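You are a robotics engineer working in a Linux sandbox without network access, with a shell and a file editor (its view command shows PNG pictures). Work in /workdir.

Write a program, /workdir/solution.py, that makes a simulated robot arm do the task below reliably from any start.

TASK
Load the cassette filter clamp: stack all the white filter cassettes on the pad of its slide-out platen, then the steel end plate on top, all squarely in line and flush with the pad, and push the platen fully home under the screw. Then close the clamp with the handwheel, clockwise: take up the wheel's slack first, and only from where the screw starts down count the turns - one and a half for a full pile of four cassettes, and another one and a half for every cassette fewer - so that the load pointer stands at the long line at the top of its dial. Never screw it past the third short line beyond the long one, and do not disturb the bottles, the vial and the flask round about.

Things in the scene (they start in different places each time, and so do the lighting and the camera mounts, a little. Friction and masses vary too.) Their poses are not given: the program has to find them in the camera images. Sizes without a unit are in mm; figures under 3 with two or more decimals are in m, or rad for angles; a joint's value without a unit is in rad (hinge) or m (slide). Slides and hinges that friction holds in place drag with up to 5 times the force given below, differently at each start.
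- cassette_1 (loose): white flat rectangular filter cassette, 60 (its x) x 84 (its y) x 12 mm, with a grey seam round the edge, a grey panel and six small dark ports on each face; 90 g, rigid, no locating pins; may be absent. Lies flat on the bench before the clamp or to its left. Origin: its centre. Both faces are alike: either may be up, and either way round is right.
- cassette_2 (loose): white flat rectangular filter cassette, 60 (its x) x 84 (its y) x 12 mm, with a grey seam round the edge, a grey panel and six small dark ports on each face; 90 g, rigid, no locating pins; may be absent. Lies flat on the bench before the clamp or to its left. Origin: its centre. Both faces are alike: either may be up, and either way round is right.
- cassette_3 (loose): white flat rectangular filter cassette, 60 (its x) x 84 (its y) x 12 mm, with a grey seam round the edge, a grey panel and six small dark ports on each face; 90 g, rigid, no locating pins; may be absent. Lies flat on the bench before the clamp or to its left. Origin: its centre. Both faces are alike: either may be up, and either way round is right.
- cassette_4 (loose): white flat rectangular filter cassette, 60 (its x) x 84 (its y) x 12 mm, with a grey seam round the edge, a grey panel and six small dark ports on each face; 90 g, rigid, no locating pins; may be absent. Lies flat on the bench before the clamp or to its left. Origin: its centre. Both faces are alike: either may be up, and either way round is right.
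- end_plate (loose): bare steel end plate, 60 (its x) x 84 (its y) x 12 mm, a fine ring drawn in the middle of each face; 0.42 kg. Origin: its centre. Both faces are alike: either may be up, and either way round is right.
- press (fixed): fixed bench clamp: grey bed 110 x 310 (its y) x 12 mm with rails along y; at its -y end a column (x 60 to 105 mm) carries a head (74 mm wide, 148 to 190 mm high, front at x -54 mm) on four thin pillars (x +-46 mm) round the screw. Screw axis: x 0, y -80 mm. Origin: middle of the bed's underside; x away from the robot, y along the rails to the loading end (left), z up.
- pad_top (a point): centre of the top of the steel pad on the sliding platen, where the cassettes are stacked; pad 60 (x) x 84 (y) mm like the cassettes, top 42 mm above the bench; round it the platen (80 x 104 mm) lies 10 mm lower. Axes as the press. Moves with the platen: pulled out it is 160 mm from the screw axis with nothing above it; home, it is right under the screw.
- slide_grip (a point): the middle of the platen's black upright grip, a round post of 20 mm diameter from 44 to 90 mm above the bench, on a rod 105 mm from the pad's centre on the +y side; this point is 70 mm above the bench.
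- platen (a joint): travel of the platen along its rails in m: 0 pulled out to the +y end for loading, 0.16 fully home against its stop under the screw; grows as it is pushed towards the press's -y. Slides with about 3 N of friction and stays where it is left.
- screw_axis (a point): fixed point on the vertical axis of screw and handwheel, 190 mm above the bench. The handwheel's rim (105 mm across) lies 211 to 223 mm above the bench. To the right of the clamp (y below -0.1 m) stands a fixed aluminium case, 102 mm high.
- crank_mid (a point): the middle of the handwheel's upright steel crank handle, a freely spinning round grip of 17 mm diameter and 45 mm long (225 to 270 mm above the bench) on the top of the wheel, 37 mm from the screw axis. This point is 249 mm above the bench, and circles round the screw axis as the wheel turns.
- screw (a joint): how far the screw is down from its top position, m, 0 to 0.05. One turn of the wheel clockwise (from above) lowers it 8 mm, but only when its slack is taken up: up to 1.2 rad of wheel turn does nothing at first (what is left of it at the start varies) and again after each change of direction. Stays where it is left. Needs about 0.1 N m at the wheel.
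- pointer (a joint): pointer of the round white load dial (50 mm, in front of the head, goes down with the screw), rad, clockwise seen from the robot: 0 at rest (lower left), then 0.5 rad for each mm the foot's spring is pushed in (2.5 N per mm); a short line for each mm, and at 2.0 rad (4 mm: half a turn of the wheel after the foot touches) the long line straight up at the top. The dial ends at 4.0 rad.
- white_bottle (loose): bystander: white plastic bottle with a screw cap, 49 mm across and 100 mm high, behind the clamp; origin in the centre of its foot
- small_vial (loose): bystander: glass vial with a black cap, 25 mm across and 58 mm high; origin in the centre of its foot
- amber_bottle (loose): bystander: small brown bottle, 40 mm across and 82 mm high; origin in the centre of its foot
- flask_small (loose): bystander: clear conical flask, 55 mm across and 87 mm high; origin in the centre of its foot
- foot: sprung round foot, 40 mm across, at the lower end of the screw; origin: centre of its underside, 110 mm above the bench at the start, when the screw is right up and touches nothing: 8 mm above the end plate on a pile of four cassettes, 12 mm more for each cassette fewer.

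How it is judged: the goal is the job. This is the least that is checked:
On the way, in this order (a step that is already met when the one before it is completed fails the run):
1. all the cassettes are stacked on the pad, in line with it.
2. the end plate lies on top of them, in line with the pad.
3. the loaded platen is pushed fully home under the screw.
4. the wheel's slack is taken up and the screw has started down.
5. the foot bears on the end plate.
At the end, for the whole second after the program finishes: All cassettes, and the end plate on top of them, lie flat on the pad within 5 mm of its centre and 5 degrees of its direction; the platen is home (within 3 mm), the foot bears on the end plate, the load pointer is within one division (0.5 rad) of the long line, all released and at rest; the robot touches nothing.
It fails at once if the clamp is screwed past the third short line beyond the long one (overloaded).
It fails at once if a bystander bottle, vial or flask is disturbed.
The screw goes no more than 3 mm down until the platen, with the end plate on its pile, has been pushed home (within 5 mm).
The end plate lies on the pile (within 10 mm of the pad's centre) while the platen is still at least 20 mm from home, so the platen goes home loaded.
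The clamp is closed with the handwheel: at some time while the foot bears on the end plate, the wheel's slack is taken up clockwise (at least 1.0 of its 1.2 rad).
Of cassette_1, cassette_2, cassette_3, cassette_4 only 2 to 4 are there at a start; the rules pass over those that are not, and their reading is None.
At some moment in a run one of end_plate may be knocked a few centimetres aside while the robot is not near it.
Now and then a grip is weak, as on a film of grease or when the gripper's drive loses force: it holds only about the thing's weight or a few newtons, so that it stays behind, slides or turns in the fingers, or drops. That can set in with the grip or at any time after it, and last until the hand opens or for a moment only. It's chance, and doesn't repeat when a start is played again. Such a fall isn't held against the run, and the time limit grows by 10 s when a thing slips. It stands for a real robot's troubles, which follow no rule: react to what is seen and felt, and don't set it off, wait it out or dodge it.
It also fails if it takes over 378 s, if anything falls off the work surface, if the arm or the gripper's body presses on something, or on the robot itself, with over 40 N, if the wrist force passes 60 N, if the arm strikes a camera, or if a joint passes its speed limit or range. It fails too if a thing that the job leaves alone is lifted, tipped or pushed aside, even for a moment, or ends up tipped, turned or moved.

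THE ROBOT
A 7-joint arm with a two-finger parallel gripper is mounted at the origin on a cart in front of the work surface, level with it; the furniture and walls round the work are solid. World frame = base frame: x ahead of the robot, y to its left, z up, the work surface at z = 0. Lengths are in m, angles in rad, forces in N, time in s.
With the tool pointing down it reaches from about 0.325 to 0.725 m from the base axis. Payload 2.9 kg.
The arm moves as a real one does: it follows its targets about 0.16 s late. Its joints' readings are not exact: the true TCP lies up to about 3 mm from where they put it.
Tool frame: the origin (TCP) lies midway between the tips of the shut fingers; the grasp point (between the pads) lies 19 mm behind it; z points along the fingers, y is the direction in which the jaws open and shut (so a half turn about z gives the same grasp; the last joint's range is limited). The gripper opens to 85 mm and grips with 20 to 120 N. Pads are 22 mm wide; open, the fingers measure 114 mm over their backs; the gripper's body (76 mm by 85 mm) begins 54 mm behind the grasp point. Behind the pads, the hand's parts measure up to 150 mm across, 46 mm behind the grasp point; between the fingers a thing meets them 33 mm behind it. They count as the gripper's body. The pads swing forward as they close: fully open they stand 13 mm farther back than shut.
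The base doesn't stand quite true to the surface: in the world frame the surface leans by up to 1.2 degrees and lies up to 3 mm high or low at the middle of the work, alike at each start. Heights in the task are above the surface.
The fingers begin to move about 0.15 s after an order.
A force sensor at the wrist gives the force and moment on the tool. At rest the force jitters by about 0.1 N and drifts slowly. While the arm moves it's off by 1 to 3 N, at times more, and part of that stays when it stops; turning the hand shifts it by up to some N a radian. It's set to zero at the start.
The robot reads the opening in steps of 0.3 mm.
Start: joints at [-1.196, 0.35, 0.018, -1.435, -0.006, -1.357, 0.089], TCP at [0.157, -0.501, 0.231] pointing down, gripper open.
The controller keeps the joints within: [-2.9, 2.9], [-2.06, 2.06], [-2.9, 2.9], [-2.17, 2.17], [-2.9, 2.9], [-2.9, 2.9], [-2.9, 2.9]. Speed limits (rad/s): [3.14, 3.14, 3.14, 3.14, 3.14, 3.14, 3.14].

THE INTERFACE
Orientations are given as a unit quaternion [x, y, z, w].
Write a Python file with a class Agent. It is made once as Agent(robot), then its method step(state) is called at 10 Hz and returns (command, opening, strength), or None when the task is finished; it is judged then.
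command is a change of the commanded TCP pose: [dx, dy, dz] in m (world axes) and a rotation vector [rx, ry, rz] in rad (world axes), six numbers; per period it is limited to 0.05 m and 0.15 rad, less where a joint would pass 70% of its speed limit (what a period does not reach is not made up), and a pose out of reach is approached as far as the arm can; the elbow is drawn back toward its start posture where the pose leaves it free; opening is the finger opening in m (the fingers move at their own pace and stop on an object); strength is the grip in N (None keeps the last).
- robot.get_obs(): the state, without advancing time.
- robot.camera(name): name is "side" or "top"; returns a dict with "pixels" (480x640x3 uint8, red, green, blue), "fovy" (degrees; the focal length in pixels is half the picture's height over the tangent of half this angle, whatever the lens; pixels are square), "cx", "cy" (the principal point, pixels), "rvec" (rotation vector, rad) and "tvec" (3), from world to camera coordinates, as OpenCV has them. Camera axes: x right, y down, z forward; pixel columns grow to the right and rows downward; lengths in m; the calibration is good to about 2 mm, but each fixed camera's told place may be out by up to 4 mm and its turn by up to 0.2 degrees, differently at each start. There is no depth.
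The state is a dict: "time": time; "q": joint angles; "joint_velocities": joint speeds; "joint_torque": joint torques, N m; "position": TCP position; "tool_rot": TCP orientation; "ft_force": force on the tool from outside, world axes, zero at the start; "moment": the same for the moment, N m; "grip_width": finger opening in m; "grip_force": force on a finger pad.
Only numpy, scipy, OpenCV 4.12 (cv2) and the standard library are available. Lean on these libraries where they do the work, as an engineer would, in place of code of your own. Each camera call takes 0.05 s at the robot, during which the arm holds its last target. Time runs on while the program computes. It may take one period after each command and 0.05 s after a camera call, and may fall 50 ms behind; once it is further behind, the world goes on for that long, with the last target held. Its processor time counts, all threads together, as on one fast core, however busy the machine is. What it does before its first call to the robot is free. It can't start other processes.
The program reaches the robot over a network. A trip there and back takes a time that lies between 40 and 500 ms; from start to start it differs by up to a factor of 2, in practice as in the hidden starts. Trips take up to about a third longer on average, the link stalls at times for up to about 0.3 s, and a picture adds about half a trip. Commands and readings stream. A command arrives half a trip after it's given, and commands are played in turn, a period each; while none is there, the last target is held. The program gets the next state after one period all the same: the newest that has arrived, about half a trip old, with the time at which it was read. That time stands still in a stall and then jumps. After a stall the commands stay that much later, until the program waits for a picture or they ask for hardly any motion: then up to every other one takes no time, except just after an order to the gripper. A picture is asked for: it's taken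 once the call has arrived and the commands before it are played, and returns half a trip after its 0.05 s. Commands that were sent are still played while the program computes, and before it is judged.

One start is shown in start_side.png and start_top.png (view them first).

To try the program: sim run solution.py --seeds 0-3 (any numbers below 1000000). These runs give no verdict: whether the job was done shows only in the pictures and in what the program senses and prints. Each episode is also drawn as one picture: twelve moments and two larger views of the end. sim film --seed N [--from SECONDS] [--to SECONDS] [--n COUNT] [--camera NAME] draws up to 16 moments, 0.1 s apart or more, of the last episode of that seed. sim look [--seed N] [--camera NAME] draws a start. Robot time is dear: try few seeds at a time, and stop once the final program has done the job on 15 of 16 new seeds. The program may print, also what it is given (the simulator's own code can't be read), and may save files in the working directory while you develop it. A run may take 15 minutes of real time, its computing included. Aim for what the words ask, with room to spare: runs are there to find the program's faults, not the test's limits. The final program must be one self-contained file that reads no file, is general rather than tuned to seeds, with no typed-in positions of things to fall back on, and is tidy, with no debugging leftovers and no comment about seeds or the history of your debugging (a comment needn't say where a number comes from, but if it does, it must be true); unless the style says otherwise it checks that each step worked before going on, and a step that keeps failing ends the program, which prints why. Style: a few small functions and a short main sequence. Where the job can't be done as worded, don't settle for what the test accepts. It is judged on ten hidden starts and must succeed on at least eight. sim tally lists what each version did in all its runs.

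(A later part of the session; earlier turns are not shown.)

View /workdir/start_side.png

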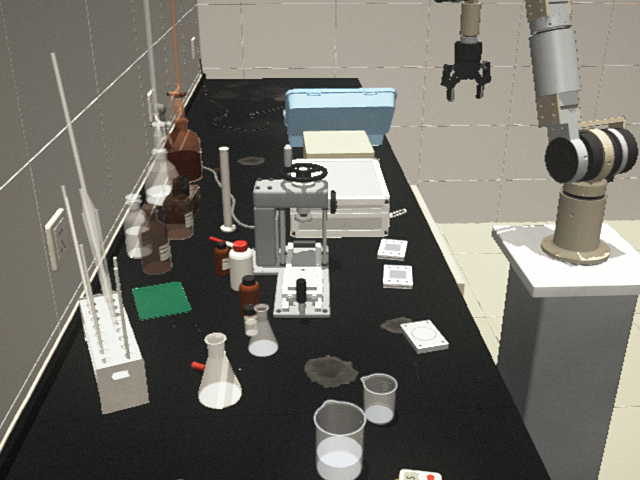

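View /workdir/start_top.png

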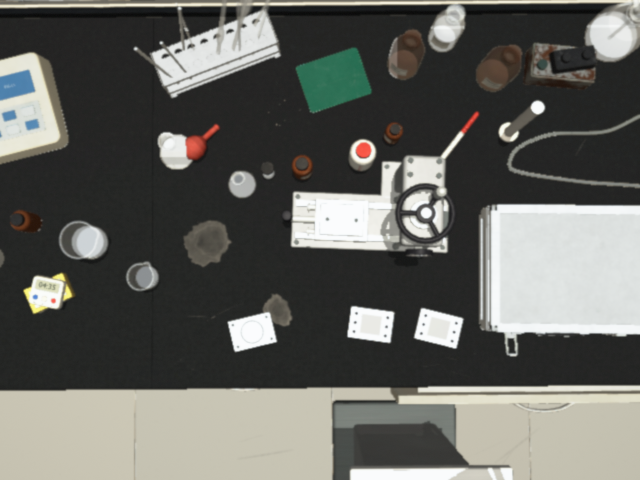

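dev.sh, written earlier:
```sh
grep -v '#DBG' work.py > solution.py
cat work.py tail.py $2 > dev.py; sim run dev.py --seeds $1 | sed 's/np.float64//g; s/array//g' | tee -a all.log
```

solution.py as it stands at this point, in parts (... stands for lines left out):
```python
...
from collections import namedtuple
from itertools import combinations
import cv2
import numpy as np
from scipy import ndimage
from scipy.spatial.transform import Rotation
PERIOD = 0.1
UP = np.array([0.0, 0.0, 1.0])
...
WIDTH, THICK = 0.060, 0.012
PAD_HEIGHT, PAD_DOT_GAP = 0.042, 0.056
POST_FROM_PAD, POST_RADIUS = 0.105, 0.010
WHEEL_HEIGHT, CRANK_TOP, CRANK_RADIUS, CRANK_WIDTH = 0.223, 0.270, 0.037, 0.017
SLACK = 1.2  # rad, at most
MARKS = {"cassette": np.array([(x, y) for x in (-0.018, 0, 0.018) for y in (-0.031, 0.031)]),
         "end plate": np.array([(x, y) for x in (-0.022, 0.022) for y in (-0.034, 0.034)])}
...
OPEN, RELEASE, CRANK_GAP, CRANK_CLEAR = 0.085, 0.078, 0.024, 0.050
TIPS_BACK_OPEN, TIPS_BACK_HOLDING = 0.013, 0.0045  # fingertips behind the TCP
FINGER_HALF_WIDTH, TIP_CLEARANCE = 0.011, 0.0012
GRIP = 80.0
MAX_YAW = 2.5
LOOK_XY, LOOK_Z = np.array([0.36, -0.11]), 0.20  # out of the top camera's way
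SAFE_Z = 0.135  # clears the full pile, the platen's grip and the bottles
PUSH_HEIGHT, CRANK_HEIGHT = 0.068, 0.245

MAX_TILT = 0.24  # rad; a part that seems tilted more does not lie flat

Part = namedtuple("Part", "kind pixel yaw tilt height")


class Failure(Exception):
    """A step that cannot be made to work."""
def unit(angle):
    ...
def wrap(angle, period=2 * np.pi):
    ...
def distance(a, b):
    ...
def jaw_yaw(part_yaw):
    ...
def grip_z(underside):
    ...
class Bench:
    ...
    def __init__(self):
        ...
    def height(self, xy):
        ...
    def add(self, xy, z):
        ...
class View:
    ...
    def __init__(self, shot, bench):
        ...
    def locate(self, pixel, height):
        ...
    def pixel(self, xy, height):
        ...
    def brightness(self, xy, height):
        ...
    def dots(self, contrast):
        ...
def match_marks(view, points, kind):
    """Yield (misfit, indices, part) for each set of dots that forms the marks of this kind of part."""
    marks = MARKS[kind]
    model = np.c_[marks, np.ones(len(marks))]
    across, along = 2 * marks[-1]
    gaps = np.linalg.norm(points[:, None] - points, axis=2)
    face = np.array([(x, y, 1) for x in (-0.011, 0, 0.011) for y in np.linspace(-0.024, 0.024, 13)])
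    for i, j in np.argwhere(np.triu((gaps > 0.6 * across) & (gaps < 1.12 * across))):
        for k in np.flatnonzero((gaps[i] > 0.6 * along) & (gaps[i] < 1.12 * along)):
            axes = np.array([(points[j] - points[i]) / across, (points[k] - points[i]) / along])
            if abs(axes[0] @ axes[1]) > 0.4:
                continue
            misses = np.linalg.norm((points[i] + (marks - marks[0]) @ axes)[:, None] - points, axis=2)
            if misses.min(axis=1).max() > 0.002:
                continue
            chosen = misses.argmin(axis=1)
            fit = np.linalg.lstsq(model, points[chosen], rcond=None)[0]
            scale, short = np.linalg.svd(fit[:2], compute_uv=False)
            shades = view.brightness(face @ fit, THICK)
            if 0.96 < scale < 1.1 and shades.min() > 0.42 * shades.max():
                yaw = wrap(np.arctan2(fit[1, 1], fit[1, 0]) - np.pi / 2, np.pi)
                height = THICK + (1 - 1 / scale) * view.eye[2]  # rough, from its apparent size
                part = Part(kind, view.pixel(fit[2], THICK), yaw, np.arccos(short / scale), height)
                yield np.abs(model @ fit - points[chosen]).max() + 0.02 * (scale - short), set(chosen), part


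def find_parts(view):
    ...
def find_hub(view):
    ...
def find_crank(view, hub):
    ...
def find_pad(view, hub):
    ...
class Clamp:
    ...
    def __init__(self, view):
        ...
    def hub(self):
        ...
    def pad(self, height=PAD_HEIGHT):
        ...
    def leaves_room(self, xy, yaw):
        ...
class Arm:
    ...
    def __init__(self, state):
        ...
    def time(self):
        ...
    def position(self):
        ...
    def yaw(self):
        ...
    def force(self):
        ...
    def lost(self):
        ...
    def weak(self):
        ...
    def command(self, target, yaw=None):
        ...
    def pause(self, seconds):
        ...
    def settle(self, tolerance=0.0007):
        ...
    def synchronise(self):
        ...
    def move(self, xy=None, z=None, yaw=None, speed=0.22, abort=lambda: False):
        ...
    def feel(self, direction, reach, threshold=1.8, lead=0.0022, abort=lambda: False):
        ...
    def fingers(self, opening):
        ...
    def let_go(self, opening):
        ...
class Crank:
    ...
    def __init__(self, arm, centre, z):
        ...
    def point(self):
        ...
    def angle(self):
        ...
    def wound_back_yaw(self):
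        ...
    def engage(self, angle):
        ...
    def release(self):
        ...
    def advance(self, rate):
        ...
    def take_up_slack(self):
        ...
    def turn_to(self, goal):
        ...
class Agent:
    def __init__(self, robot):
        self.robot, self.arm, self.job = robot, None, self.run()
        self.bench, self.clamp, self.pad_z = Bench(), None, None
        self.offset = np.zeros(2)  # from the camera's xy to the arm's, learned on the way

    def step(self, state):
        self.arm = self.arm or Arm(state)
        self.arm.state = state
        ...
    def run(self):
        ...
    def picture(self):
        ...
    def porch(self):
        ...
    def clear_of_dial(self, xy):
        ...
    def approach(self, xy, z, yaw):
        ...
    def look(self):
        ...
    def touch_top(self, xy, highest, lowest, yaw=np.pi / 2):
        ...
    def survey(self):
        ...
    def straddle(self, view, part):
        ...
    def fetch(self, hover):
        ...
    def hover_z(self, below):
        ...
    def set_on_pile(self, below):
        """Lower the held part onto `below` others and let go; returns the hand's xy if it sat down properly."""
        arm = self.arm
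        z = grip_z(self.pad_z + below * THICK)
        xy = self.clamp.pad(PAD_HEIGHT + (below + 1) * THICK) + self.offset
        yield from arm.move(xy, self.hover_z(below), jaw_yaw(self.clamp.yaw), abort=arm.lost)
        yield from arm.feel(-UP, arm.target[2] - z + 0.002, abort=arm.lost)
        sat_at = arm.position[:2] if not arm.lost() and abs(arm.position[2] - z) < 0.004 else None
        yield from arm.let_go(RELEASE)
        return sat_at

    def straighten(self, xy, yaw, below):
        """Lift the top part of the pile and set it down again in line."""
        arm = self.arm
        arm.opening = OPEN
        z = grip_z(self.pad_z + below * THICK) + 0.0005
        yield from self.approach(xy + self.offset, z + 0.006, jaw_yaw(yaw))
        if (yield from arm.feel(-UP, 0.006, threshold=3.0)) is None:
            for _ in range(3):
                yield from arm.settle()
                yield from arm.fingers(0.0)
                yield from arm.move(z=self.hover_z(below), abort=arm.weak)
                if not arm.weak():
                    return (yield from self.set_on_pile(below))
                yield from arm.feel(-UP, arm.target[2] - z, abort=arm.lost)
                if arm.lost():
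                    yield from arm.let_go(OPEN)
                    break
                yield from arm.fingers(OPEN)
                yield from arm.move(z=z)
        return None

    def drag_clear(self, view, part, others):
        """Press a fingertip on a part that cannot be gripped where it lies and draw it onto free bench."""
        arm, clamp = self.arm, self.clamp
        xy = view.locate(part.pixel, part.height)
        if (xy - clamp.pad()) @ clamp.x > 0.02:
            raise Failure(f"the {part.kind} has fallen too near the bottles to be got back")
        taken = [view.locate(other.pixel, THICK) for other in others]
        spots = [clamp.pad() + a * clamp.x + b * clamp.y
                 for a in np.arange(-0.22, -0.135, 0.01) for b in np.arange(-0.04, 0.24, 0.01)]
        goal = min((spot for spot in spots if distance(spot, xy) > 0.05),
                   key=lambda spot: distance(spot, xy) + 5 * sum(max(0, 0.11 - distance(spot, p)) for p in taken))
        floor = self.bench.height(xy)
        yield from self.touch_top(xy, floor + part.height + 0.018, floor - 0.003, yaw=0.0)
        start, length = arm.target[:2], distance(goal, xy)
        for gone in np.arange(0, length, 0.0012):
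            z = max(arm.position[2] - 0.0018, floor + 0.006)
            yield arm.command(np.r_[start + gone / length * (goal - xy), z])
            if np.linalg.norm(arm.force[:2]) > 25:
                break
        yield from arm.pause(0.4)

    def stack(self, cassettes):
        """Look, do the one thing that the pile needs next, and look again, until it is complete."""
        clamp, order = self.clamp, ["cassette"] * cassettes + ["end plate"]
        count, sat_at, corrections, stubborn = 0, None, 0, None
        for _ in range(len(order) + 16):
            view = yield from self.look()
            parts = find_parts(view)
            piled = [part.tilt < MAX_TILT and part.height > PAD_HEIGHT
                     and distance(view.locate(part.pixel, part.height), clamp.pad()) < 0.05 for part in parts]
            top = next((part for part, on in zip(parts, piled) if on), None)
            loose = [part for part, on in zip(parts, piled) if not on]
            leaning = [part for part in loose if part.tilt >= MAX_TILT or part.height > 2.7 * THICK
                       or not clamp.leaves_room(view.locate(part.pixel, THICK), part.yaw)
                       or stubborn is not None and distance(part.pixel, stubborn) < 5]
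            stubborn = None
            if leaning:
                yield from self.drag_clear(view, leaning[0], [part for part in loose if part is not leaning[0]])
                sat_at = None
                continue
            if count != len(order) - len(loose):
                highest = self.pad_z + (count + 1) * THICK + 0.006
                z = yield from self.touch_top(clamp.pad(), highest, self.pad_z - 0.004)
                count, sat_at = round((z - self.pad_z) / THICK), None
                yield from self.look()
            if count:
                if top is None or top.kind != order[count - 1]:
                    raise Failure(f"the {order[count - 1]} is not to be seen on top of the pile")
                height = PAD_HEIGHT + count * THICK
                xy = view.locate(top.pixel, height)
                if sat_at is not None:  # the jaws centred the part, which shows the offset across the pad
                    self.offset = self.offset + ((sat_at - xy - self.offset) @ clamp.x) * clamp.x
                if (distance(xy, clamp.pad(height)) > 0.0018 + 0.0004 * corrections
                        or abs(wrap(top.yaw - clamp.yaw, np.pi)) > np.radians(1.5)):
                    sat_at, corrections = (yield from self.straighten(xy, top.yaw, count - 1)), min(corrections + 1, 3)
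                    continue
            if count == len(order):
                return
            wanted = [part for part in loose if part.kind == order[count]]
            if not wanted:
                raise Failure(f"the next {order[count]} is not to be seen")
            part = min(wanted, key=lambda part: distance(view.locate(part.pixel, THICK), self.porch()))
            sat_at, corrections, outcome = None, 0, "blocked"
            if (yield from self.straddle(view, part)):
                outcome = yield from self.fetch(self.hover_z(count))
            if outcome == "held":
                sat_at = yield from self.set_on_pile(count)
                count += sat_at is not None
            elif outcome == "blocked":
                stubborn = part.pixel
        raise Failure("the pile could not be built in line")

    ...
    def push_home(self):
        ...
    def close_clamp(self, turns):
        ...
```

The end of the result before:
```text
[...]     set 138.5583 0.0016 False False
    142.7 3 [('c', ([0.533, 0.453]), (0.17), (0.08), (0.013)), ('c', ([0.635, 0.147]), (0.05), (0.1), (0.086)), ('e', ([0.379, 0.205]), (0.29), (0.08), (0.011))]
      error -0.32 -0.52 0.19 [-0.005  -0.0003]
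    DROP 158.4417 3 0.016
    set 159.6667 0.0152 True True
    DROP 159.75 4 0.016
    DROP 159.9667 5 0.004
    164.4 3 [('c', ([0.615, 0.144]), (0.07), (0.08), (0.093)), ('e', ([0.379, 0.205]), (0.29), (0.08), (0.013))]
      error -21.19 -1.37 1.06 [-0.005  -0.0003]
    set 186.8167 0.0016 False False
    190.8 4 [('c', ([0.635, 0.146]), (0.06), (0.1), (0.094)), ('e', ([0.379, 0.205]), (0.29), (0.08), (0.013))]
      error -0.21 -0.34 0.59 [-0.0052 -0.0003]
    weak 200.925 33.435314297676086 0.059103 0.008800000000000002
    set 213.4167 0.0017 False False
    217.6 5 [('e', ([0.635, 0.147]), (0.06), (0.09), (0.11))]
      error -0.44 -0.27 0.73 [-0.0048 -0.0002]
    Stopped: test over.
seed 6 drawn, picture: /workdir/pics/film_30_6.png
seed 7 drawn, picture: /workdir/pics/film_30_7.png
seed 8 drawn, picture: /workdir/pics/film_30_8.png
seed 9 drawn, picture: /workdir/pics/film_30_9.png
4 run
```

```bash
cd /workdir; cat > t3.py <<'E'
import pickle
from solution import *
L,P=pickle.load(open('data/run_1813773680.pkl','rb'));T=[c for t,n,c in P if n=='top'];O=[]
for c in T[:2]+T[5:6]:
    v=View(c,Bench());im=cv2.resize(c['pixels'][250:400,380:520,::-1],None,fx=4,fy=4,interpolation=cv2.INTER_CUBIC)
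    for u,w in v.dots(.1): cv2.circle(im,(int((u-380+.5)*4),int((w-250+.5)*4)),6,(0,0,255))
    O.append(im);print(len(find_parts(v)))
cv2.imwrite('pics/a.png',np.hstack(O))
E
python3 t3.py
```

View /workdir/pics/a.png

```text
5
4
5
```

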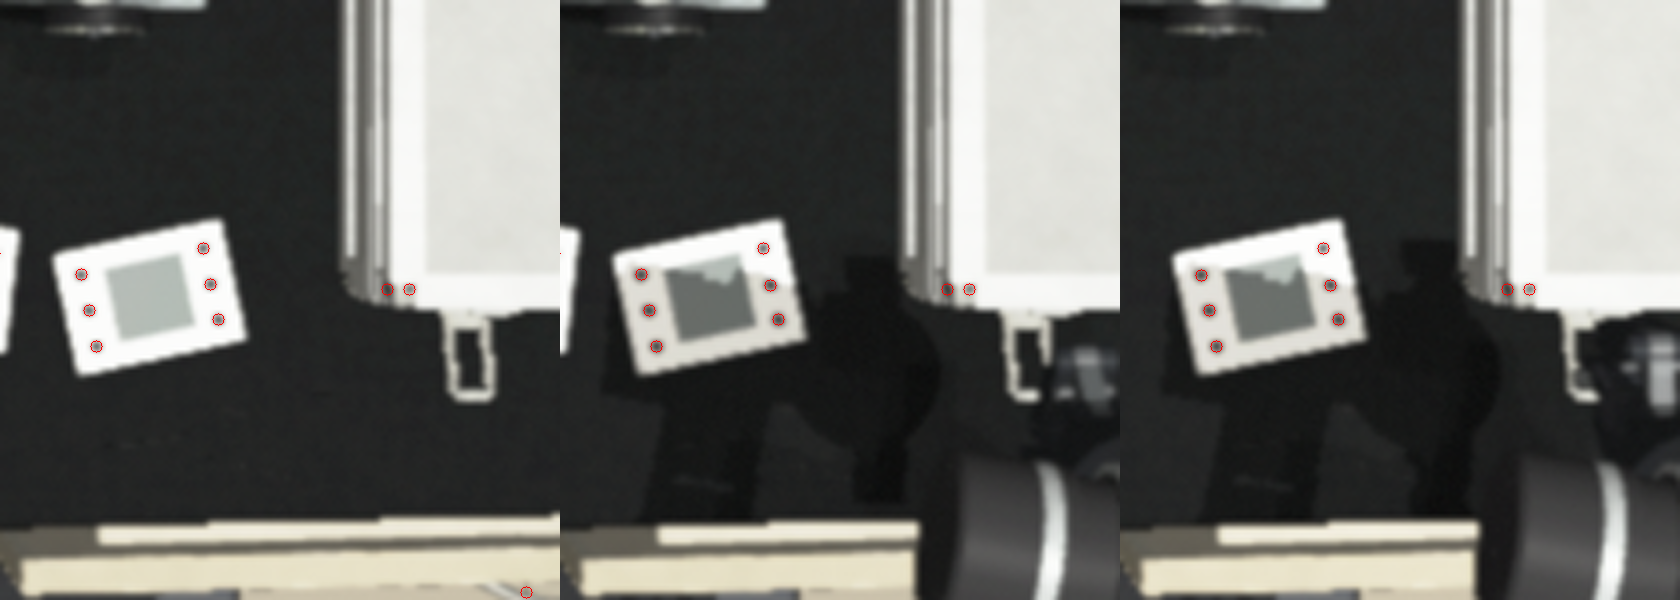

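```bash
cd /workdir; python3 - <<'E'
s=open('work.py').read()
def rep(a,b):
    global s
    assert s.count(a)==1,a
    s=s.replace(a,b)
rep("face = np.array([(x, y, 1) for x in (-0.011, 0, 0.011) for y in np.linspace(-0.024, 0.024, 13)])","rim = np.array([(x, y, 1) for x in (-0.024, 0.024) for y in np.linspace(-0.026, 0.026, 19)])")
rep("shades = view.brightness(face @ fit, THICK)","shades = view.brightness(rim @ fit, THICK)  # dark where the dots are those of two neighbours")
rep("0.42 * shades.max()","0.4 * shades.max()")
rep("abs(arm.position[2] - z) < 0.004 else None","-0.004 < arm.position[2] - z < 0.008 else None")
rep("SAFE_Z =","FAR_LOOK_XY = np.array([0.20, -0.42])  # takes the arm's shadow away as well\nSAFE_Z =")
a=s.index("    def stack(self");b=s.index("    # Closing")
s=s[:a]+'''    def take_stock(self, expected):
        """Look at the parts; returns the view, the top of the pile (or None) and all the others."""
        view = yield from self.look()
        parts = find_parts(view)
        if len(parts) != expected:
            yield from self.arm.move(FAR_LOOK_XY, yaw=0.0)
            view = self.picture()
            parts = find_parts(view)
            yield from self.arm.move(LOOK_XY, yaw=np.pi / 2)
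        print(round(self.arm.time, 1), expected, [(p.kind[0], view.locate(p.pixel, p.height).round(3), round(p.yaw,2), round(p.tilt, 2), round(p.height, 3)) for p in parts]) #DBG
        top = next((part for part in parts if part.tilt < MAX_TILT and part.height > PAD_HEIGHT
                    and distance(view.locate(part.pixel, part.height), self.clamp.pad()) < 0.05), None)
        return view, top, [part for part in parts if part is not top]

    def awkward(self, view, part):
        """The part leans on something, lies on something, or leaves no room for the fingers."""
        return (part.tilt >= MAX_TILT or part.height > 2.7 * THICK
                or not self.clamp.leaves_room(view.locate(part.pixel, THICK), part.yaw)
                or self.blocked_at is not None and distance(part.pixel, self.blocked_at) < 5)

    def count_by_touch(self):
        top = yield from self.touch_top(self.clamp.pad(), self.pad_z + (self.count + 1.5) * THICK, self.pad_z - 0.004)
        self.count = round((top - self.pad_z) / THICK)
        yield from self.look()

    def check_top(self, view, top, kind):
        """Straighten the top of the pile if it needs it; True if it was in line already."""
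        if top is None or top.kind != kind:
            raise Failure(f"the {kind} is not to be seen on top of the pile")
        clamp, height = self.clamp, PAD_HEIGHT + self.count * THICK
        xy = view.locate(top.pixel, height)
        if self.sat_at is not None:  # the jaws centred the part, which shows the offset across the pad
            self.offset = self.offset + ((self.sat_at - xy - self.offset) @ clamp.x) * clamp.x
        error = xy - clamp.pad(height); print("  error", round(1e3 * error @ clamp.x, 2), round(1e3 * error @ clamp.y, 2), np.degrees(wrap(top.yaw - clamp.yaw, np.pi)).round(2), self.offset.round(4)) #DBG
        self.sat_at = None
        if distance(xy, clamp.pad(height)) < FLUSH and abs(wrap(top.yaw - clamp.yaw, np.pi)) < SQUARE:
            return True
        yield from self.straighten(xy, top.yaw)
        return False

    def add_to_pile(self, view, loose, kind):
        wanted = [part for part in loose if part.kind == kind]
        if not wanted:
            raise Failure(f"the next {kind} is not to be seen")
        part = min(wanted, key=lambda part: distance(view.locate(part.pixel, THICK), self.porch()))
        outcome = "blocked"
        if (yield from self.straddle(view, part)):
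            outcome = yield from self.fetch(self.hover_z(self.count))
        self.blocked_at = part.pixel if outcome == "blocked" else None
        if outcome == "held" and (yield from self.set_on_pile(self.count)):
            self.count += 1

    def stack(self, cassettes):
        """Look, do the one thing that the pile needs next, and look again, until it is complete."""
        order = ["cassette"] * cassettes + ["end plate"]
        for _ in range(len(order) + 16):
            view, top, loose = yield from self.take_stock(len(order) - max(self.count - 1, 0))
            awkward = [part for part in loose if self.awkward(view, part)]
            if awkward:
                yield from self.drag_clear(view, awkward[0], [part for part in loose if part is not awkward[0]])
                self.sat_at = self.blocked_at = None
                continue
            if self.count + len(loose) != len(order):
                yield from self.count_by_touch()
            if self.count and not (yield from self.check_top(view, top, order[self.count - 1])):
                continue
            if self.count == len(order):
                return
            yield from self.add_to_pile(view, loose, order[self.count])
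        raise Failure("the pile could not be built in line")

'''+s[b:]
rep('''learned on the way
''','''learned on the way
        self.count = 0  # parts on the pile
        self.sat_at = None  # the hand's xy when it last set a part down on the pile
        self.blocked_at = None  # pixel of the part that the fingers could not get round
''')
rep("returns the hand's xy if it sat down properly.","True if it was still held when it sat down.")
rep('''        sat_at = arm.position[:2] if not arm.lost() and -0.004 < arm.position[2] - z < 0.008 else None
        yield from arm.let_go(RELEASE)
        return sat_at
''','''        sat = not arm.lost() and -0.004 < arm.position[2] - z < 0.008
        self.sat_at = arm.position[:2] if sat else None
        yield from arm.let_go(RELEASE)
        return sat
''')
a=s.index("    def straighten(self");b=s.index("    def drag_clear")
s=s[:a]+'''    def straighten(self, xy, yaw):
        """Lift the top part of the pile and set it down again in line."""
        arm, below = self.arm, self.count - 1
        arm.opening = OPEN
        z = grip_z(self.pad_z + below * THICK) + 0.0005
        yield from self.approach(xy + self.offset, z + 0.006, jaw_yaw(yaw))
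        if (yield from arm.feel(-UP, 0.006, threshold=3.0)) is not None:
            return
        for _ in range(3):
            yield from arm.settle()
            yield from arm.fingers(0.0)
            yield from arm.move(z=self.hover_z(below), abort=arm.weak)
            if not arm.weak():
                yield from self.set_on_pile(below)
                return
            yield from arm.feel(-UP, arm.target[2] - z, abort=arm.lost)
            if arm.lost():
                break
            yield from arm.fingers(OPEN)
            yield from arm.move(z=z)
        yield from arm.let_go(OPEN)

'''+s[b:]
rep("MAX_TILT =","FLUSH, SQUARE = 0.002, np.radians(1.8)  # how far out of line a part on the pile may be\nMAX_TILT =")
open('work.py','w').write(s)
E
grep -v '#DBG' work.py > solution.py
cat > t4.py <<'E'
import pickle,glob
from solution import *
for f in sorted(glob.glob('data/run_*')):
    L,P=pickle.load(open(f,'rb'));b=Bench();b.plane=np.array([-.012,.01,.012]);o=[];mt=0
    for t,n,c in P:
        if n=='top':
            p=find_parts(View(c,b));o.append(''.join(q.kind[0] for q in p));mt=max([mt]+[q.tilt for q in p])
    print(f[9:-4],round(mt,2),' '.join(o))
E
python3 t4.py
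```

```text
1225259067 0.13 ccce ccce ccce ccce ccce ccce ccce ccce cce cce ce ce ce ce ce ce ce e
1225268562 0.1 cce cce
1225319831 0.12 cccce cccce cccce cccce cccce cccce cccce cccce cccce ccce ccce ccce ccce ccce cce cce ce ce ce
1225450382 0.1 cccce cccce cccce cccce cccce
1813764495 0.16 ccce ccce ccce ccce ccce cce ce e e e
1813773680 0.14 cccce cccce cccce cccce cccce cccce cccce cccce ccce cce ce ce ce e
1813846261 0.11 cccce cccce cccce cccce cccce cccce cccce ccce cce ce ce ce e
1813846953 0.11 cce cce cce cce cce ce e
501869487 0.1 cce cce cce
501941667 0.11 ccce ccce ccce
781004566 0.13 cce cce cce ce ce ce e  
781004568 0.13 cccce cccce cccce cccce ccce cce ce e  
781004836 0.12 cccce cccce cccce cccce ccce ccce ccce cce ce e  
781005514 0.14 cccce cccce cccce cccce ccce cce ce e  
9876091989 0.1 cce cce cce ce e
9876341213 0.13 ccce ccce ccce ccce ccce cce ce ce e
```

```bash
cd /workdir; cat > x2.py <<'E'
class Agent(Agent):
    """lets go on purpose while crossing from the porch to the pad"""
    def picture(s):
        s.robot.camera('side'); return super().picture()
    def push_home(s):
        raise Failure('test over'); yield
    def step(s, st):
        r=super().step(st)
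        if r is None: return r
        if not hasattr(s,'done'): s.done=set(); s.left=0; s.rng=np.random.default_rng(_t.time_ns()%2**32); s.at=s.rng.uniform(.02,.038)
        if s.log[-1]['tag']=='stack/add_to_pile/set_on_pile/move':
            if s.count not in s.done and distance(s.arm.target[:2],s.clamp.pad()+s.offset)<s.at:
                s.done.add(s.count); s.left=3; print('DROP',st['time'],s.count,round(s.at,3)); s.at=s.rng.uniform(.02,.038)
        if s.left:
            s.left-=1; return r[0],.068,r[2]
        return r
E
sh dev.sh 10-13 x2.py | cut -c1-300
```

```text
seed 10: ran (271.21 s, 0.08 s of it while the program computed)
  peaks (forces smoothed over 0.04 s; joint_speed as a share of its limit): {'wrist_N': 27.3, 'joint_speed': 0.59}
  printed:
    /workdir/data/run_2382165093.pkl
    18.6 4 [('c', ([0.419, 0.239]), (-0.1), (0.06), (0.013)), ('c', ([0.426, 0.123]), (0.24), (0.1), (0.009)), ('c', ([0.411, 0.358]), (0.2), (0.11), (0.018)), ('e', ([0.527, 0.455]), (0.28), (0.15), (0.021))]
    DROP 30.8667 0 0.026
    set 33.55 0.0151 True True
    38.6 4 [('c', ([0.419, 0.239]), (-0.1), (0.06), (0.016)), ('c', ([0.627, 0.155]), (-0.14), (0.08), (0.061)), ('c', ([0.411, 0.358]), (0.2), (0.11), (0.02)), ('e', ([0.527, 0.455]), (0.28), (0.14), (0.021))]
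      error -13.99 0.45 -4.16 [0. 0.]
    set 65.3583 0.0014 False False
    69.6 4 [('c', ([0.419, 0.239]), (-0.1), (0.06), (0.016)), ('c', ([0.641, 0.153]), (-0.06), (0.05), (0.059)), ('c', ([0.411, 0.358]), (0.2), (0.11), (0.02)), ('e', ([0.56 , 0.494]), (0.45), (0.06), (0.02))]
      error -0.1 -0.62 0.43 [ 0. -0.]
    weak 79.95 29.599649012088776 0.059103 0.025
    DROP 91.25 1 0.03
    set 92.625 0.0122 True True
    97.5 4 [('c', ([0.643, 0.153]), (-0.07), (0.1), (0.062)), ('c', ([0.411, 0.358]), (0.2), (0.1), (0.017)), ('c', ([0.568, 0.163]), (-0.07), (0.23), (0.022)), ('e', ([0.56 , 0.494]), (0.45), (0.04), (0.015))]
    drag 97.4583 [0.56756747 0.16269862] [0.5020724  0.16376305] Part(kind='cassette', pixel=([334.78105438, 256.48101959]), yaw=(-0.07017475101174053), tilt=(0.23020849903906643), height=(0.02211491397619962))
    116.7 4 [('c', ([0.518, 0.158]), (-0.05), (0.1), (0.017)), ('c', ([0.411, 0.358]), (0.2), (0.1), (0.017)), ('c', ([0.643, 0.153]), (-0.07), (0.1), (0.062)), ('e', ([0.56 , 0.494]), (0.45), (0.04), (0.016))]
      error 2.02 -0.47 0.27 [ 0. -0.]
    set 128.875 0.0012 False False
    133.2 4 [('c', ([0.641, 0.154]), (-0.07), (0.08), (0.057)), ('c', ([0.518, 0.158]), (-0.05), (0.1), (0.017)), ('c', ([0.411, 0.358]), (0.2), (0.1), (0.017)), ('e', ([0.56 , 0.494]), (0.45), (0.04), (0.016))]
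      error -0.16 0.19 0.24 [-0.  0.]
    set 149.9667 0.0014 False False
    154.4 3 [('c', ([0.641, 0.153]), (-0.07), (0.04), (0.065)), ('c', ([0.411, 0.358]), (0.2), (0.1), (0.017)), ('e', ([0.56 , 0.494]), (0.45), (0.04), (0.015))]
      error -0.09 -0.35 -0.1 [-0.0001  0.    ]
    DROP 167.6583 2 0.034
    set 168.9833 0.0123 True True
    173.7 3 [('c', ([0.641, 0.153]), (-0.07), (0.07), (0.066)), ('c', ([0.53 , 0.156]), (-0.04), (0.04), (0.014)), ('e', ([0.56 , 0.494]), (0.45), (0.02), (0.014))]
    drag 173.6833 [0.53018221 0.1559436 ] [0.4806894  0.14524707] Part(kind='cassette', pixel=([338.58758812, 275.08082987]), yaw=(-0.03804508138817475), tilt=(0.04497687530381167), height=(0.013693537429014017))
    190.4 3 [('c', ([0.641, 0.153]), (-0.07), (0.07), (0.066)), ('c', ([0.482, 0.144]), (-0.01), (0.09), (0.015)), ('e', ([0.56 , 0.494]), (0.45), (0.04), (0.014))]
      error -0.07 -0.26 -0.12 [-0.0001  0.    ]
    set 206.6917 0.0014 False False
    210.8 2 [('c', ([0.641, 0.153]), (-0.07), (0.08), (0.083)), ('e', ([0.56 , 0.494]), (0.45), (0.04), (0.014))]
      error -0.26 -0.71 0.02 [-0.0001  0.    ]
    DROP 225.5083 3 0.033
    set 226.825 0.0125 True True
    231.5 2 [('c', ([0.642, 0.152]), (-0.07), (0.07), (0.078)), ('e', ([0.537, 0.178]), (0.0), (0.08), (0.013))]
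    drag 231.525 [0.53738718 0.17806776] [0.50062705 0.14381906] Part(kind='end plate', pixel=([327.51532243, 271.82857104]), yaw=(0.0027532868144195533), tilt=(0.07694360623513646), height=(0.013252835705879979))
    248.2 2 [('c', ([0.642, 0.152]), (-0.07), (0.07), (0.078)), ('e', ([0.504, 0.147]), (0.03), (0.07), (0.013))]
      error 0.84 -0.78 0.14 [-0.0001  0.    ]
    set 265.2083 0.0015 False False
    269.2 1 [('e', ([0.64 , 0.152]), (-0.07), (0.07), (0.095))]
      error -0.25 -0.85 0.0 [-0.0001  0.    ]
    Stopped: test over.
seed 11: ran (315.22 s, 0.09 s of it while the program computed)
  peaks (forces smoothed over 0.04 s; joint_speed as a share of its limit): {'wrist_N': 27.47, 'joint_speed': 0.62}
  printed:
    /workdir/data/run_2381838025.pkl
    18.0 5 [('c', ([0.43 , 0.112]), (-0.22), (0.09), (0.012)), ('c', ([0.415, 0.223]), (0.01), (0.11), (0.02)), ('c', ([ 0.414, -0.001]), (0.03), (0.09), (0.009)), ('c', ([0.415, 0.349]), (0.17), (0.12), (0.015)), ('e', ([0.535, 0.436]), (-0.01), (0.09), (0.022))]
    DROP 29.9667 0 0.023
    set 32.5583 0.0152 True True
    37.4 5 [('c', ([0.415, 0.223]), (0.01), (0.11), (0.022)), ('c', ([0.415, 0.349]), (0.17), (0.12), (0.017)), ('c', ([ 0.414, -0.001]), (0.03), (0.1), (0.014)), ('c', ([0.59 , 0.162]), (-0.08), (0.12), (0.06)), ('e', ([0.521, 0.464]), (-0.01), (0.21), (0.039))]
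    drag 37.4417 [0.52133103 0.46446486] [0.49721319 0.39938951] Part(kind='end plate', pixel=([191.93101469, 292.20370328]), yaw=(-0.009464121426067562), tilt=(0.21451934538910492), height=(0.03878192712452967))
    60.5 5 [('c', ([0.415, 0.223]), (0.01), (0.12), (0.022)), ('c', ([ 0.414, -0.001]), (0.03), (0.1), (0.013)), ('c', ([0.415, 0.349]), (0.17), (0.12), (0.017)), ('c', ([0.59 , 0.162]), (-0.08), (0.12), (0.06)), ('e', ([0.498, 0.407]), (0.01), (0.09), (0.016))]
      error -24.92 2.37 0.9 [0. 0.]
    set 81.1333 0.0017 False False
    85.2 5 [('c', ([0.415, 0.223]), (0.01), (0.12), (0.023)), ('c', ([0.608, 0.157]), (-0.08), (0.12), (0.057)), ('c', ([0.415, 0.349]), (0.17), (0.12), (0.017)), ('c', ([ 0.414, -0.001]), (0.03), (0.1), (0.013)), ('e', ([0.498, 0.407]), (0.01), (0.09), (0.016))]
      error -5.97 -1.17 0.61 [ 0.0058 -0.0005]
    set 96.0 0.0014 False False
    100.1 5 [('c', ([0.415, 0.223]), (0.01), (0.11), (0.022)), ('c', ([0.415, 0.349]), (0.17), (0.12), (0.017)), ('c', ([ 0.414, -0.001]), (0.03), (0.1), (0.013)), ('c', ([0.613, 0.158]), (-0.09), (0.15), (0.068)), ('e', ([0.498, 0.407]), (0.01), (0.08), (0.015))]
      error -0.36 0.09 0.04 [ 0.0059 -0.0006]
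    DROP 111.875 1 0.036
    set 113.2917 0.0123 True True
    118.4 5 [('c', ([0.529, 0.17 ]), (-0.1), (0.09), (0.015)), ('c', ([0.615, 0.157]), (-0.08), (0.08), (0.055)), ('c', ([0.415, 0.349]), (0.17), (0.11), (0.013)), ('c', ([ 0.414, -0.001]), (0.03), (0.1), (0.015)), ('e', ([0.498, 0.407]), (0.01), (0.06), (0.011))]
    drag 118.3917 [0.5285552 0.169995 ] [0.47538406 0.17042789] Part(kind='cassette', pixel=([343.50883831, 290.1843631 ]), yaw=(-0.09765670913671132), tilt=(0.0859874423513231), height=(0.01468294739670624))
    135.8 5 [('c', ([0.477, 0.166]), (-0.09), (0.06), (0.012)), ('c', ([0.615, 0.157]), (-0.08), (0.08), (0.055)), ('c', ([0.415, 0.349]), (0.17), (0.11), (0.013)), ('c', ([ 0.414, -0.001]), (0.03), (0.1), (0.015)), ('e', ([0.498, 0.407]), (0.01), (0.07), (0.011))]
      error 0.32 0.16 0.61 [ 0.0059 -0.0006]
    set 150.45 0.0015 False False
    154.7 4 [('c', ([0.614, 0.157]), (-0.09), (0.06), (0.072)), ('c', ([0.415, 0.349]), (0.17), (0.11), (0.013)), ('c', ([ 0.414, -0.001]), (0.03), (0.1), (0.015)), ('e', ([0.498, 0.407]), (0.01), (0.06), (0.011))]
      error -0.08 -0.07 0.16 [ 0.0058 -0.0006]
    DROP 167.125 2 0.026
    set 169.8083 0.0152 True True
    178.9 4 [('c', ([0.599, 0.157]), (-0.05), (0.07), (0.08)), ('c', ([0.415, 0.349]), (0.17), (0.11), (0.013)), ('e', ([0.498, 0.407]), (0.01), (0.07), (0.011))]
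      error -15.25 -0.76 2.46 [ 0.0058 -0.0006]
    set 198.6333 0.0014 False False
    202.6 3 [('c', ([0.614, 0.157]), (-0.09), (0.08), (0.083)), ('c', ([0.415, 0.349]), (0.17), (0.11), (0.013)), ('e', ([0.498, 0.407]), (0.01), (0.06), (0.011))]
      error -0.08 0.13 0.29 [ 0.0057 -0.0005]
    DROP 215.175 3 0.029
    set 216.4917 0.0124 True True
    221.3 3 [('c', ([0.493, 0.194]), (-0.2), (0.08), (0.014)), ('c', ([0.615, 0.156]), (-0.09), (0.08), (0.081)), ('e', ([0.498, 0.407]), (0.01), (0.06), (0.011))]
      error 0.41 -0.29 0.51 [ 0.0057 -0.0005]
    set 236.9583 0.0013 False False
    240.9 2 [('c', ([0.613, 0.157]), (-0.09), (0.11), (0.096)), ('e', ([0.498, 0.407]), (0.01), (0.06), (0.011))]
      error -0.37 0.05 0.16 [ 0.006  -0.0006]
    DROP 253.8167 4 0.029
    set 255.225 0.0123 True True
    260.0 2 [('c', ([0.623, 0.155]), (-0.09), (0.05), (0.093)), ('e', ([0.504, 0.178]), (-0.05), (0.07), (0.014))]
    drag 260.0083 [0.50362159 0.17790327] [0.45831769 0.20219209] Part(kind='end plate', pixel=([339.39094095, 302.85322317]), yaw=(-0.04838709395829577), tilt=(0.07332547240613142), height=(0.013873002795306153))
    277.5 2 [('c', ([0.623, 0.155]), (-0.09), (0.05), (0.093)), ('e', ([0.465, 0.192]), (-0.05), (0.09), (0.016))]
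      error 9.08 -0.38 0.41 [ 0.006  -0.0006]
    set 289.2917 0.0011 False False
    293.5 2 [('c', ([0.614, 0.157]), (-0.09), (0.12), (0.096)), ('e', ([0.465, 0.192]), (-0.05), (0.09), (0.016))]
      error 0.07 0.12 0.06 [ 0.0059 -0.0006]
    set 309.4917 0.0016 False False
    313.4 1 [('e', ([0.614, 0.156]), (-0.1), (0.07), (0.106))]
      error 0.02 -0.03 -0.02 [ 0.0057 -0.0005]
    Stopped: test over.
seed 12: stopped at 388.01 s: out of time (388.01 s, 0.11 s of it while the program computed)
  peaks (forces smoothed over 0.04 s; joint_speed as a share of its limit): {'wrist_N': 32.13, 'joint_speed': 0.64}
  printed:
    /workdir/data/run_2382374213.pkl
    18.3 5 [('c', ([0.41 , 0.228]), (0.02), (0.09), (0.013)), ('c', ([0.435, 0.122]), (-0.03), (0.04), (0.007)), ('c', ([0.417, 0.363]), (-0.19), (0.1), (0.016)), ('c', ([ 0.425, -0.008]), (-0.23), (0.25), (0.045)), ('e', ([0.556, 0.486]), (0.22), (0.11), (0.024))]
    drag 18.3417 [ 0.42526686 -0.00774409] [0.48948876 0.2831866 ] Part(kind='cassette', pixel=([427.57270056, 335.62707718]), yaw=(-0.2306247001840429), tilt=(0.2512218918667195), height=(0.04490953947972136))
    64.1 5 [('c', ([0.403, 0.274]), (0.93), (0.07), (0.014)), ('c', ([0.417, 0.363]), (-0.19), (0.1), (0.016)), ('c', ([0.504, 0.346]), (-0.24), (0.06), (0.018)), ('c', ([0.493, 0.263]), (-0.24), (0.09), (0.014)), ('e', ([0.556, 0.486]), (0.22), (0.11), (0.024))]
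    73.4 5 [('c', ([0.403, 0.274]), (0.93), (0.07), (0.014)), ('c', ([0.504, 0.346]), (-0.24), (0.06), (0.018)), ('c', ([0.417, 0.363]), (-0.19), (0.11), (0.016)), ('c', ([0.493, 0.263]), (-0.24), (0.09), (0.014)), ('e', ([0.556, 0.486]), (0.22), (0.11), (0.024))]
    drag 73.4333 [0.49304455 0.26295569] [0.48251671 0.19345705] Part(kind='cassette', pixel=([291.15852013, 297.38226571]), yaw=(-0.24202266231760738), tilt=(0.08838013413563325), height=(0.013734547602692727))
    92.9 5 [('c', ([0.403, 0.274]), (0.93), (0.07), (0.014)), ('c', ([0.483, 0.197]), (-0.23), (0.08), (0.011)), ('c', ([0.417, 0.363]), (-0.19), (0.1), (0.016)), ('c', ([0.504, 0.346]), (-0.24), (0.06), (0.018)), ('e', ([0.556, 0.486]), (0.22), (0.11), (0.024))]
    DROP 105.6917 0 0.033
    set 107.0 0.0121 True True
    112.1 5 [('c', ([0.403, 0.274]), (0.93), (0.07), (0.016)), ('c', ([0.417, 0.363]), (-0.19), (0.1), (0.017)), ('c', ([0.535, 0.196]), (-0.06), (0.06), (0.01)), ('c', ([0.504, 0.346]), (-0.24), (0.07), (0.02)), ('e', ([0.556, 0.486]), (0.22), (0.09), (0.023))]
    drag 112.1 [0.53549842 0.19631792] [0.48252061 0.19345665] Part(kind='cassette', pixel=([324.79684112, 277.15184058]), yaw=(-0.062178411454230975), tilt=(0.06436865880233367), height=(0.010248354396751522))
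    129.7 5 [('c', ([0.403, 0.274]), (0.93), (0.06), (0.015)), ('c', ([0.485, 0.189]), (-0.03), (0.07), (0.014)), ('c', ([0.417, 0.363]), (-0.19), (0.1), (0.017)), ('c', ([0.504, 0.346]), (-0.24), (0.07), (0.02)), ('e', ([0.556, 0.486]), (0.22), (0.09), (0.023))]
    set 146.575 0.0014 False False
    150.9 5 [('c', ([0.403, 0.274]), (0.93), (0.07), (0.016)), ('c', ([0.417, 0.363]), (-0.19), (0.1), (0.018)), ('c', ([0.621, 0.182]), (-0.08), (0.08), (0.06)), ('c', ([0.504, 0.346]), (-0.24), (0.07), (0.019)), ('e', ([0.556, 0.486]), (0.22), (0.09), (0.023))]
      error -0.29 -0.51 0.03 [ 0.0001 -0.    ]
    159.5 5 [('c', ([0.403, 0.274]), (0.93), (0.07), (0.016)), ('c', ([0.417, 0.363]), (-0.19), (0.1), (0.018)), ('c', ([0.621, 0.182]), (-0.08), (0.08), (0.061)), ('c', ([0.504, 0.346]), (-0.24), (0.07), (0.019)), ('e', ([0.556, 0.486]), (0.22), (0.09), (0.023))]
    drag 159.4833 [0.40301167 0.27351484] [0.42502485 0.22801454] Part(kind='cassette', pixel=([284.64877683, 342.28282219]), yaw=(0.9328862676829388), tilt=(0.06585053083884053), height=(0.015588063959244336))
    176.7 5 [('c', ([0.425, 0.232]), (0.95), (0.04), (0.014)), ('c', ([0.417, 0.363]), (-0.19), (0.1), (0.018)), ('c', ([0.621, 0.182]), (-0.08), (0.08), (0.06)), ('c', ([0.504, 0.346]), (-0.24), (0.07), (0.019)), ('e', ([0.556, 0.486]), (0.22), (0.09), (0.023))]
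      error -0.29 -0.51 0.02 [ 0.0001 -0.    ]
    DROP 189.375 1 0.027
    set 190.6917 0.0122 True True
    195.7 5 [('c', ([0.623, 0.182]), (-0.09), (0.05), (0.06)), ('c', ([0.417, 0.363]), (-0.19), (0.09), (0.015)), ('c', ([0.504, 0.347]), (-0.24), (0.06), (0.017)), ('c', ([0.548, 0.203]), (-0.06), (0.24), (0.02)), ('e', ([0.556, 0.486]), (0.22), (0.09), (0.02))]
    drag 195.6667 [0.54795019 0.20320868] [0.48330183 0.20342593] Part(kind='cassette', pixel=([321.51700136, 270.73933555]), yaw=(-0.06310570633594015), tilt=(0.23868525157171308), height=(0.020134898872133634))
    214.9 5 [('c', ([0.623, 0.182]), (-0.09), (0.05), (0.06)), ('c', ([0.506, 0.197]), (-0.07), (0.07), (0.015)), ('c', ([0.417, 0.363]), (-0.19), (0.09), (0.015)), ('c', ([0.504, 0.347]), (-0.24), (0.06), (0.017)), ('e', ([0.556, 0.486]), (0.22), (0.1), (0.021))]
    drag 214.8583 [0.50614472 0.19749287] [0.46103791 0.17506542] Part(kind='cassette', pixel=([323.85318792, 291.68152287]), yaw=(-0.0674479469794198), tilt=(0.06913994227142098), height=(0.015351421908389838))
    232.2 5 [('c', ([0.623, 0.182]), (-0.09), (0.05), (0.06)), ('c', ([0.463, 0.175]), (-0.04), (0.06), (0.011)), ('c', ([0.417, 0.363]), (-0.19), (0.09), (0.015)), ('c', ([0.504, 0.347]), (-0.24), (0.06), (0.017)), ('e', ([0.556, 0.486]), (0.22), (0.1), (0.02))]
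      error 1.19 -0.36 -0.62 [ 0.0001 -0.    ]
    set 249.1083 0.0014 False False
    253.4 4 [('c', ([0.622, 0.182]), (-0.07), (0.09), (0.065)), ('c', ([0.417, 0.363]), (-0.19), (0.09), (0.014)), ('c', ([0.504, 0.347]), (-0.24), (0.06), (0.016)), ('e', ([0.556, 0.487]), (0.22), (0.09), (0.019))]
      error -0.22 -0.78 0.17 [ 0.0001 -0.    ]
    weak 266.2833 9.474434405565262 0.059697 0.025
    DROP 278.475 2 0.022
    set 279.6667 0.0152 True True
    289.3 4 [('c', ([0.417, 0.363]), (-0.19), (0.09), (0.014)), ('c', ([0.606, 0.189]), (-0.1), (0.09), (0.081)), ('e', ([0.556, 0.487]), (0.22), (0.09), (0.019))]
      error -15.96 5.35 -1.05 [ 0.0001 -0.    ]
    set 310.425 0.0014 False False
    314.7 3 [('c', ([0.417, 0.363]), (-0.19), (0.09), (0.014)), ('c', ([0.621, 0.182]), (-0.07), (0.11), (0.087)), ('e', ([0.556, 0.486]), (0.22), (0.1), (0.019))]
      error -0.35 0.11 0.42 [ 0.0002 -0.    ]
    DROP 328.6583 3 0.024
    set 331.2333 0.0152 True True
    340.8 3 [('c', ([0.606, 0.188]), (-0.11), (0.08), (0.091)), ('e', ([0.556, 0.487]), (0.22), (0.09), (0.018))]
      error -16.15 4.32 -1.61 [ 0.0002 -0.    ]
    set 362.2 0.0014 False False
    366.3 2 [('c', ([0.621, 0.182]), (-0.07), (0.05), (0.09)), ('e', ([0.556, 0.487]), (0.22), (0.09), (0.019))]
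      error -0.4 0.04 0.34 [ 0.0004 -0.    ]
    DROP 381.6083 4 0.033
    set 382.9833 0.0124 True True
seed 13: ran (240.27 s, 0.05 s of it while the program computed)
  peaks (forces smoothed over 0.04 s; joint_speed as a share of its limit): {'wrist_N': 26.74, 'joint_speed': 0.61}
  printed:
    /workdir/data/run_2382702218.pkl
    18.5 3 [('c', ([0.411, 0.229]), (-0.0), (0.08), (0.014)), ('c', ([0.42 , 0.001]), (0.18), (0.16), (0.008)), ('e', ([0.42 , 0.341]), (0.02), (0.07), (0.015))]
    DROP 32.7083 0 0.028
    set 34.075 0.0123 True True
    39.1 3 [('c', ([0.557, 0.189]), (-0.05), (0.2), (0.022)), ('c', ([0.42 , 0.001]), (0.18), (0.16), (0.01)), ('e', ([0.42 , 0.341]), (0.02), (0.06), (0.017))]
    drag 39.1083 [0.55732943 0.18940176] [0.49942548 0.18809836] Part(kind='cassette', pixel=([336.9515083 , 257.27310849]), yaw=(-0.04763146335616408), tilt=(0.200297365945622), height=(0.021729125327869914))
    57.8 3 [('c', ([0.524, 0.184]), (-0.04), (0.07), (0.017)), ('c', ([0.42 , 0.001]), (0.18), (0.13), (0.008)), ('e', ([0.42 , 0.341]), (0.02), (0.06), (0.017))]
    drag 57.8083 [0.52423679 0.18370561] [0.48048305 0.20910274] Part(kind='cassette', pixel=([340.16586723, 274.01839712]), yaw=(-0.04227175968436048), tilt=(0.06683848102102699), height=(0.017368968019552053))
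    76.4 3 [('c', ([0.486, 0.2  ]), (-0.03), (0.11), (0.018)), ('c', ([0.42 , 0.001]), (0.18), (0.14), (0.008)), ('e', ([0.435, 0.301]), (0.02), (0.07), (0.016))]
    set 93.3167 0.0014 False False
    97.7 3 [('c', ([0.64 , 0.181]), (-0.05), (0.07), (0.06)), ('c', ([0.42 , 0.001]), (0.18), (0.16), (0.01)), ('e', ([0.435, 0.301]), (0.02), (0.07), (0.016))]
      error 1.81 0.01 0.15 [-0.002   0.0001]
    DROP 111.025 1 0.036
    set 112.3917 0.0123 True True
    117.4 3 [('c', ([0.538, 0.184]), (-0.14), (0.11), (0.022)), ('c', ([0.64 , 0.181]), (-0.05), (0.11), (0.064)), ('e', ([0.435, 0.301]), (0.02), (0.05), (0.013))]
    drag 117.425 [0.53810863 0.18392102] [0.48995264 0.19860065] Part(kind='cassette', pixel=([339.92438967, 266.96933398]), yaw=(-0.14102193158148957), tilt=(0.10783699208223801), height=(0.02187355625813427))
    137.8 3 [('c', ([0.495, 0.19 ]), (-0.13), (0.08), (0.016)), ('c', ([0.64 , 0.181]), (-0.05), (0.11), (0.064)), ('e', ([0.435, 0.301]), (0.02), (0.05), (0.014))]
      error 2.09 0.14 0.16 [-0.002   0.0001]
    set 150.8833 0.0012 False False
    155.3 3 [('c', ([0.495, 0.19 ]), (-0.13), (0.07), (0.016)), ('c', ([0.639, 0.181]), (-0.05), (0.1), (0.059)), ('e', ([0.435, 0.301]), (0.02), (0.05), (0.014))]
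      error -0.24 0.21 0.37 [-0.002   0.0001]
    set 172.5 0.0014 False False
    176.9 2 [('c', ([0.638, 0.18 ]), (-0.05), (0.09), (0.075)), ('e', ([0.435, 0.301]), (0.02), (0.05), (0.014))]
      error -0.27 -0.17 0.16 [-0.0019  0.0001]
    DROP 190.8333 2 0.036
    set 192.1417 0.0124 True True
    197.1 2 [('c', ([0.639, 0.181]), (-0.05), (0.06), (0.073)), ('e', ([0.54 , 0.172]), (0.03), (0.07), (0.015))]
    drag 197.1333 [0.53978828 0.17230735] [0.48892078 0.1786273 ] Part(kind='end plate', pixel=([345.7658534 , 266.05545324]), yaw=(0.0291343034309568), tilt=(0.06811187616757892), height=(0.01548368596189919))
    216.3 2 [('c', ([0.639, 0.181]), (-0.05), (0.06), (0.073)), ('e', ([0.496, 0.169]), (0.04), (0.09), (0.018))]
      error 0.27 0.02 0.07 [-0.0019  0.0001]
    set 233.5333 0.0017 False False
    238.1 1 [('e', ([0.638, 0.18 ]), (-0.05), (0.12), (0.084))]
      error -0.25 -0.47 0.16 [-0.0018  0.0001]
    Stopped: test over.
seed 10 drawn, picture: /workdir/pics/film_34_10.png
seed 11 drawn, picture: /workdir/pics/film_34_11.png
seed 12 drawn, picture: /workdir/pics/film_34_12.png
seed 13 drawn, picture: /workdir/pics/film_34_13.png
4 run
```

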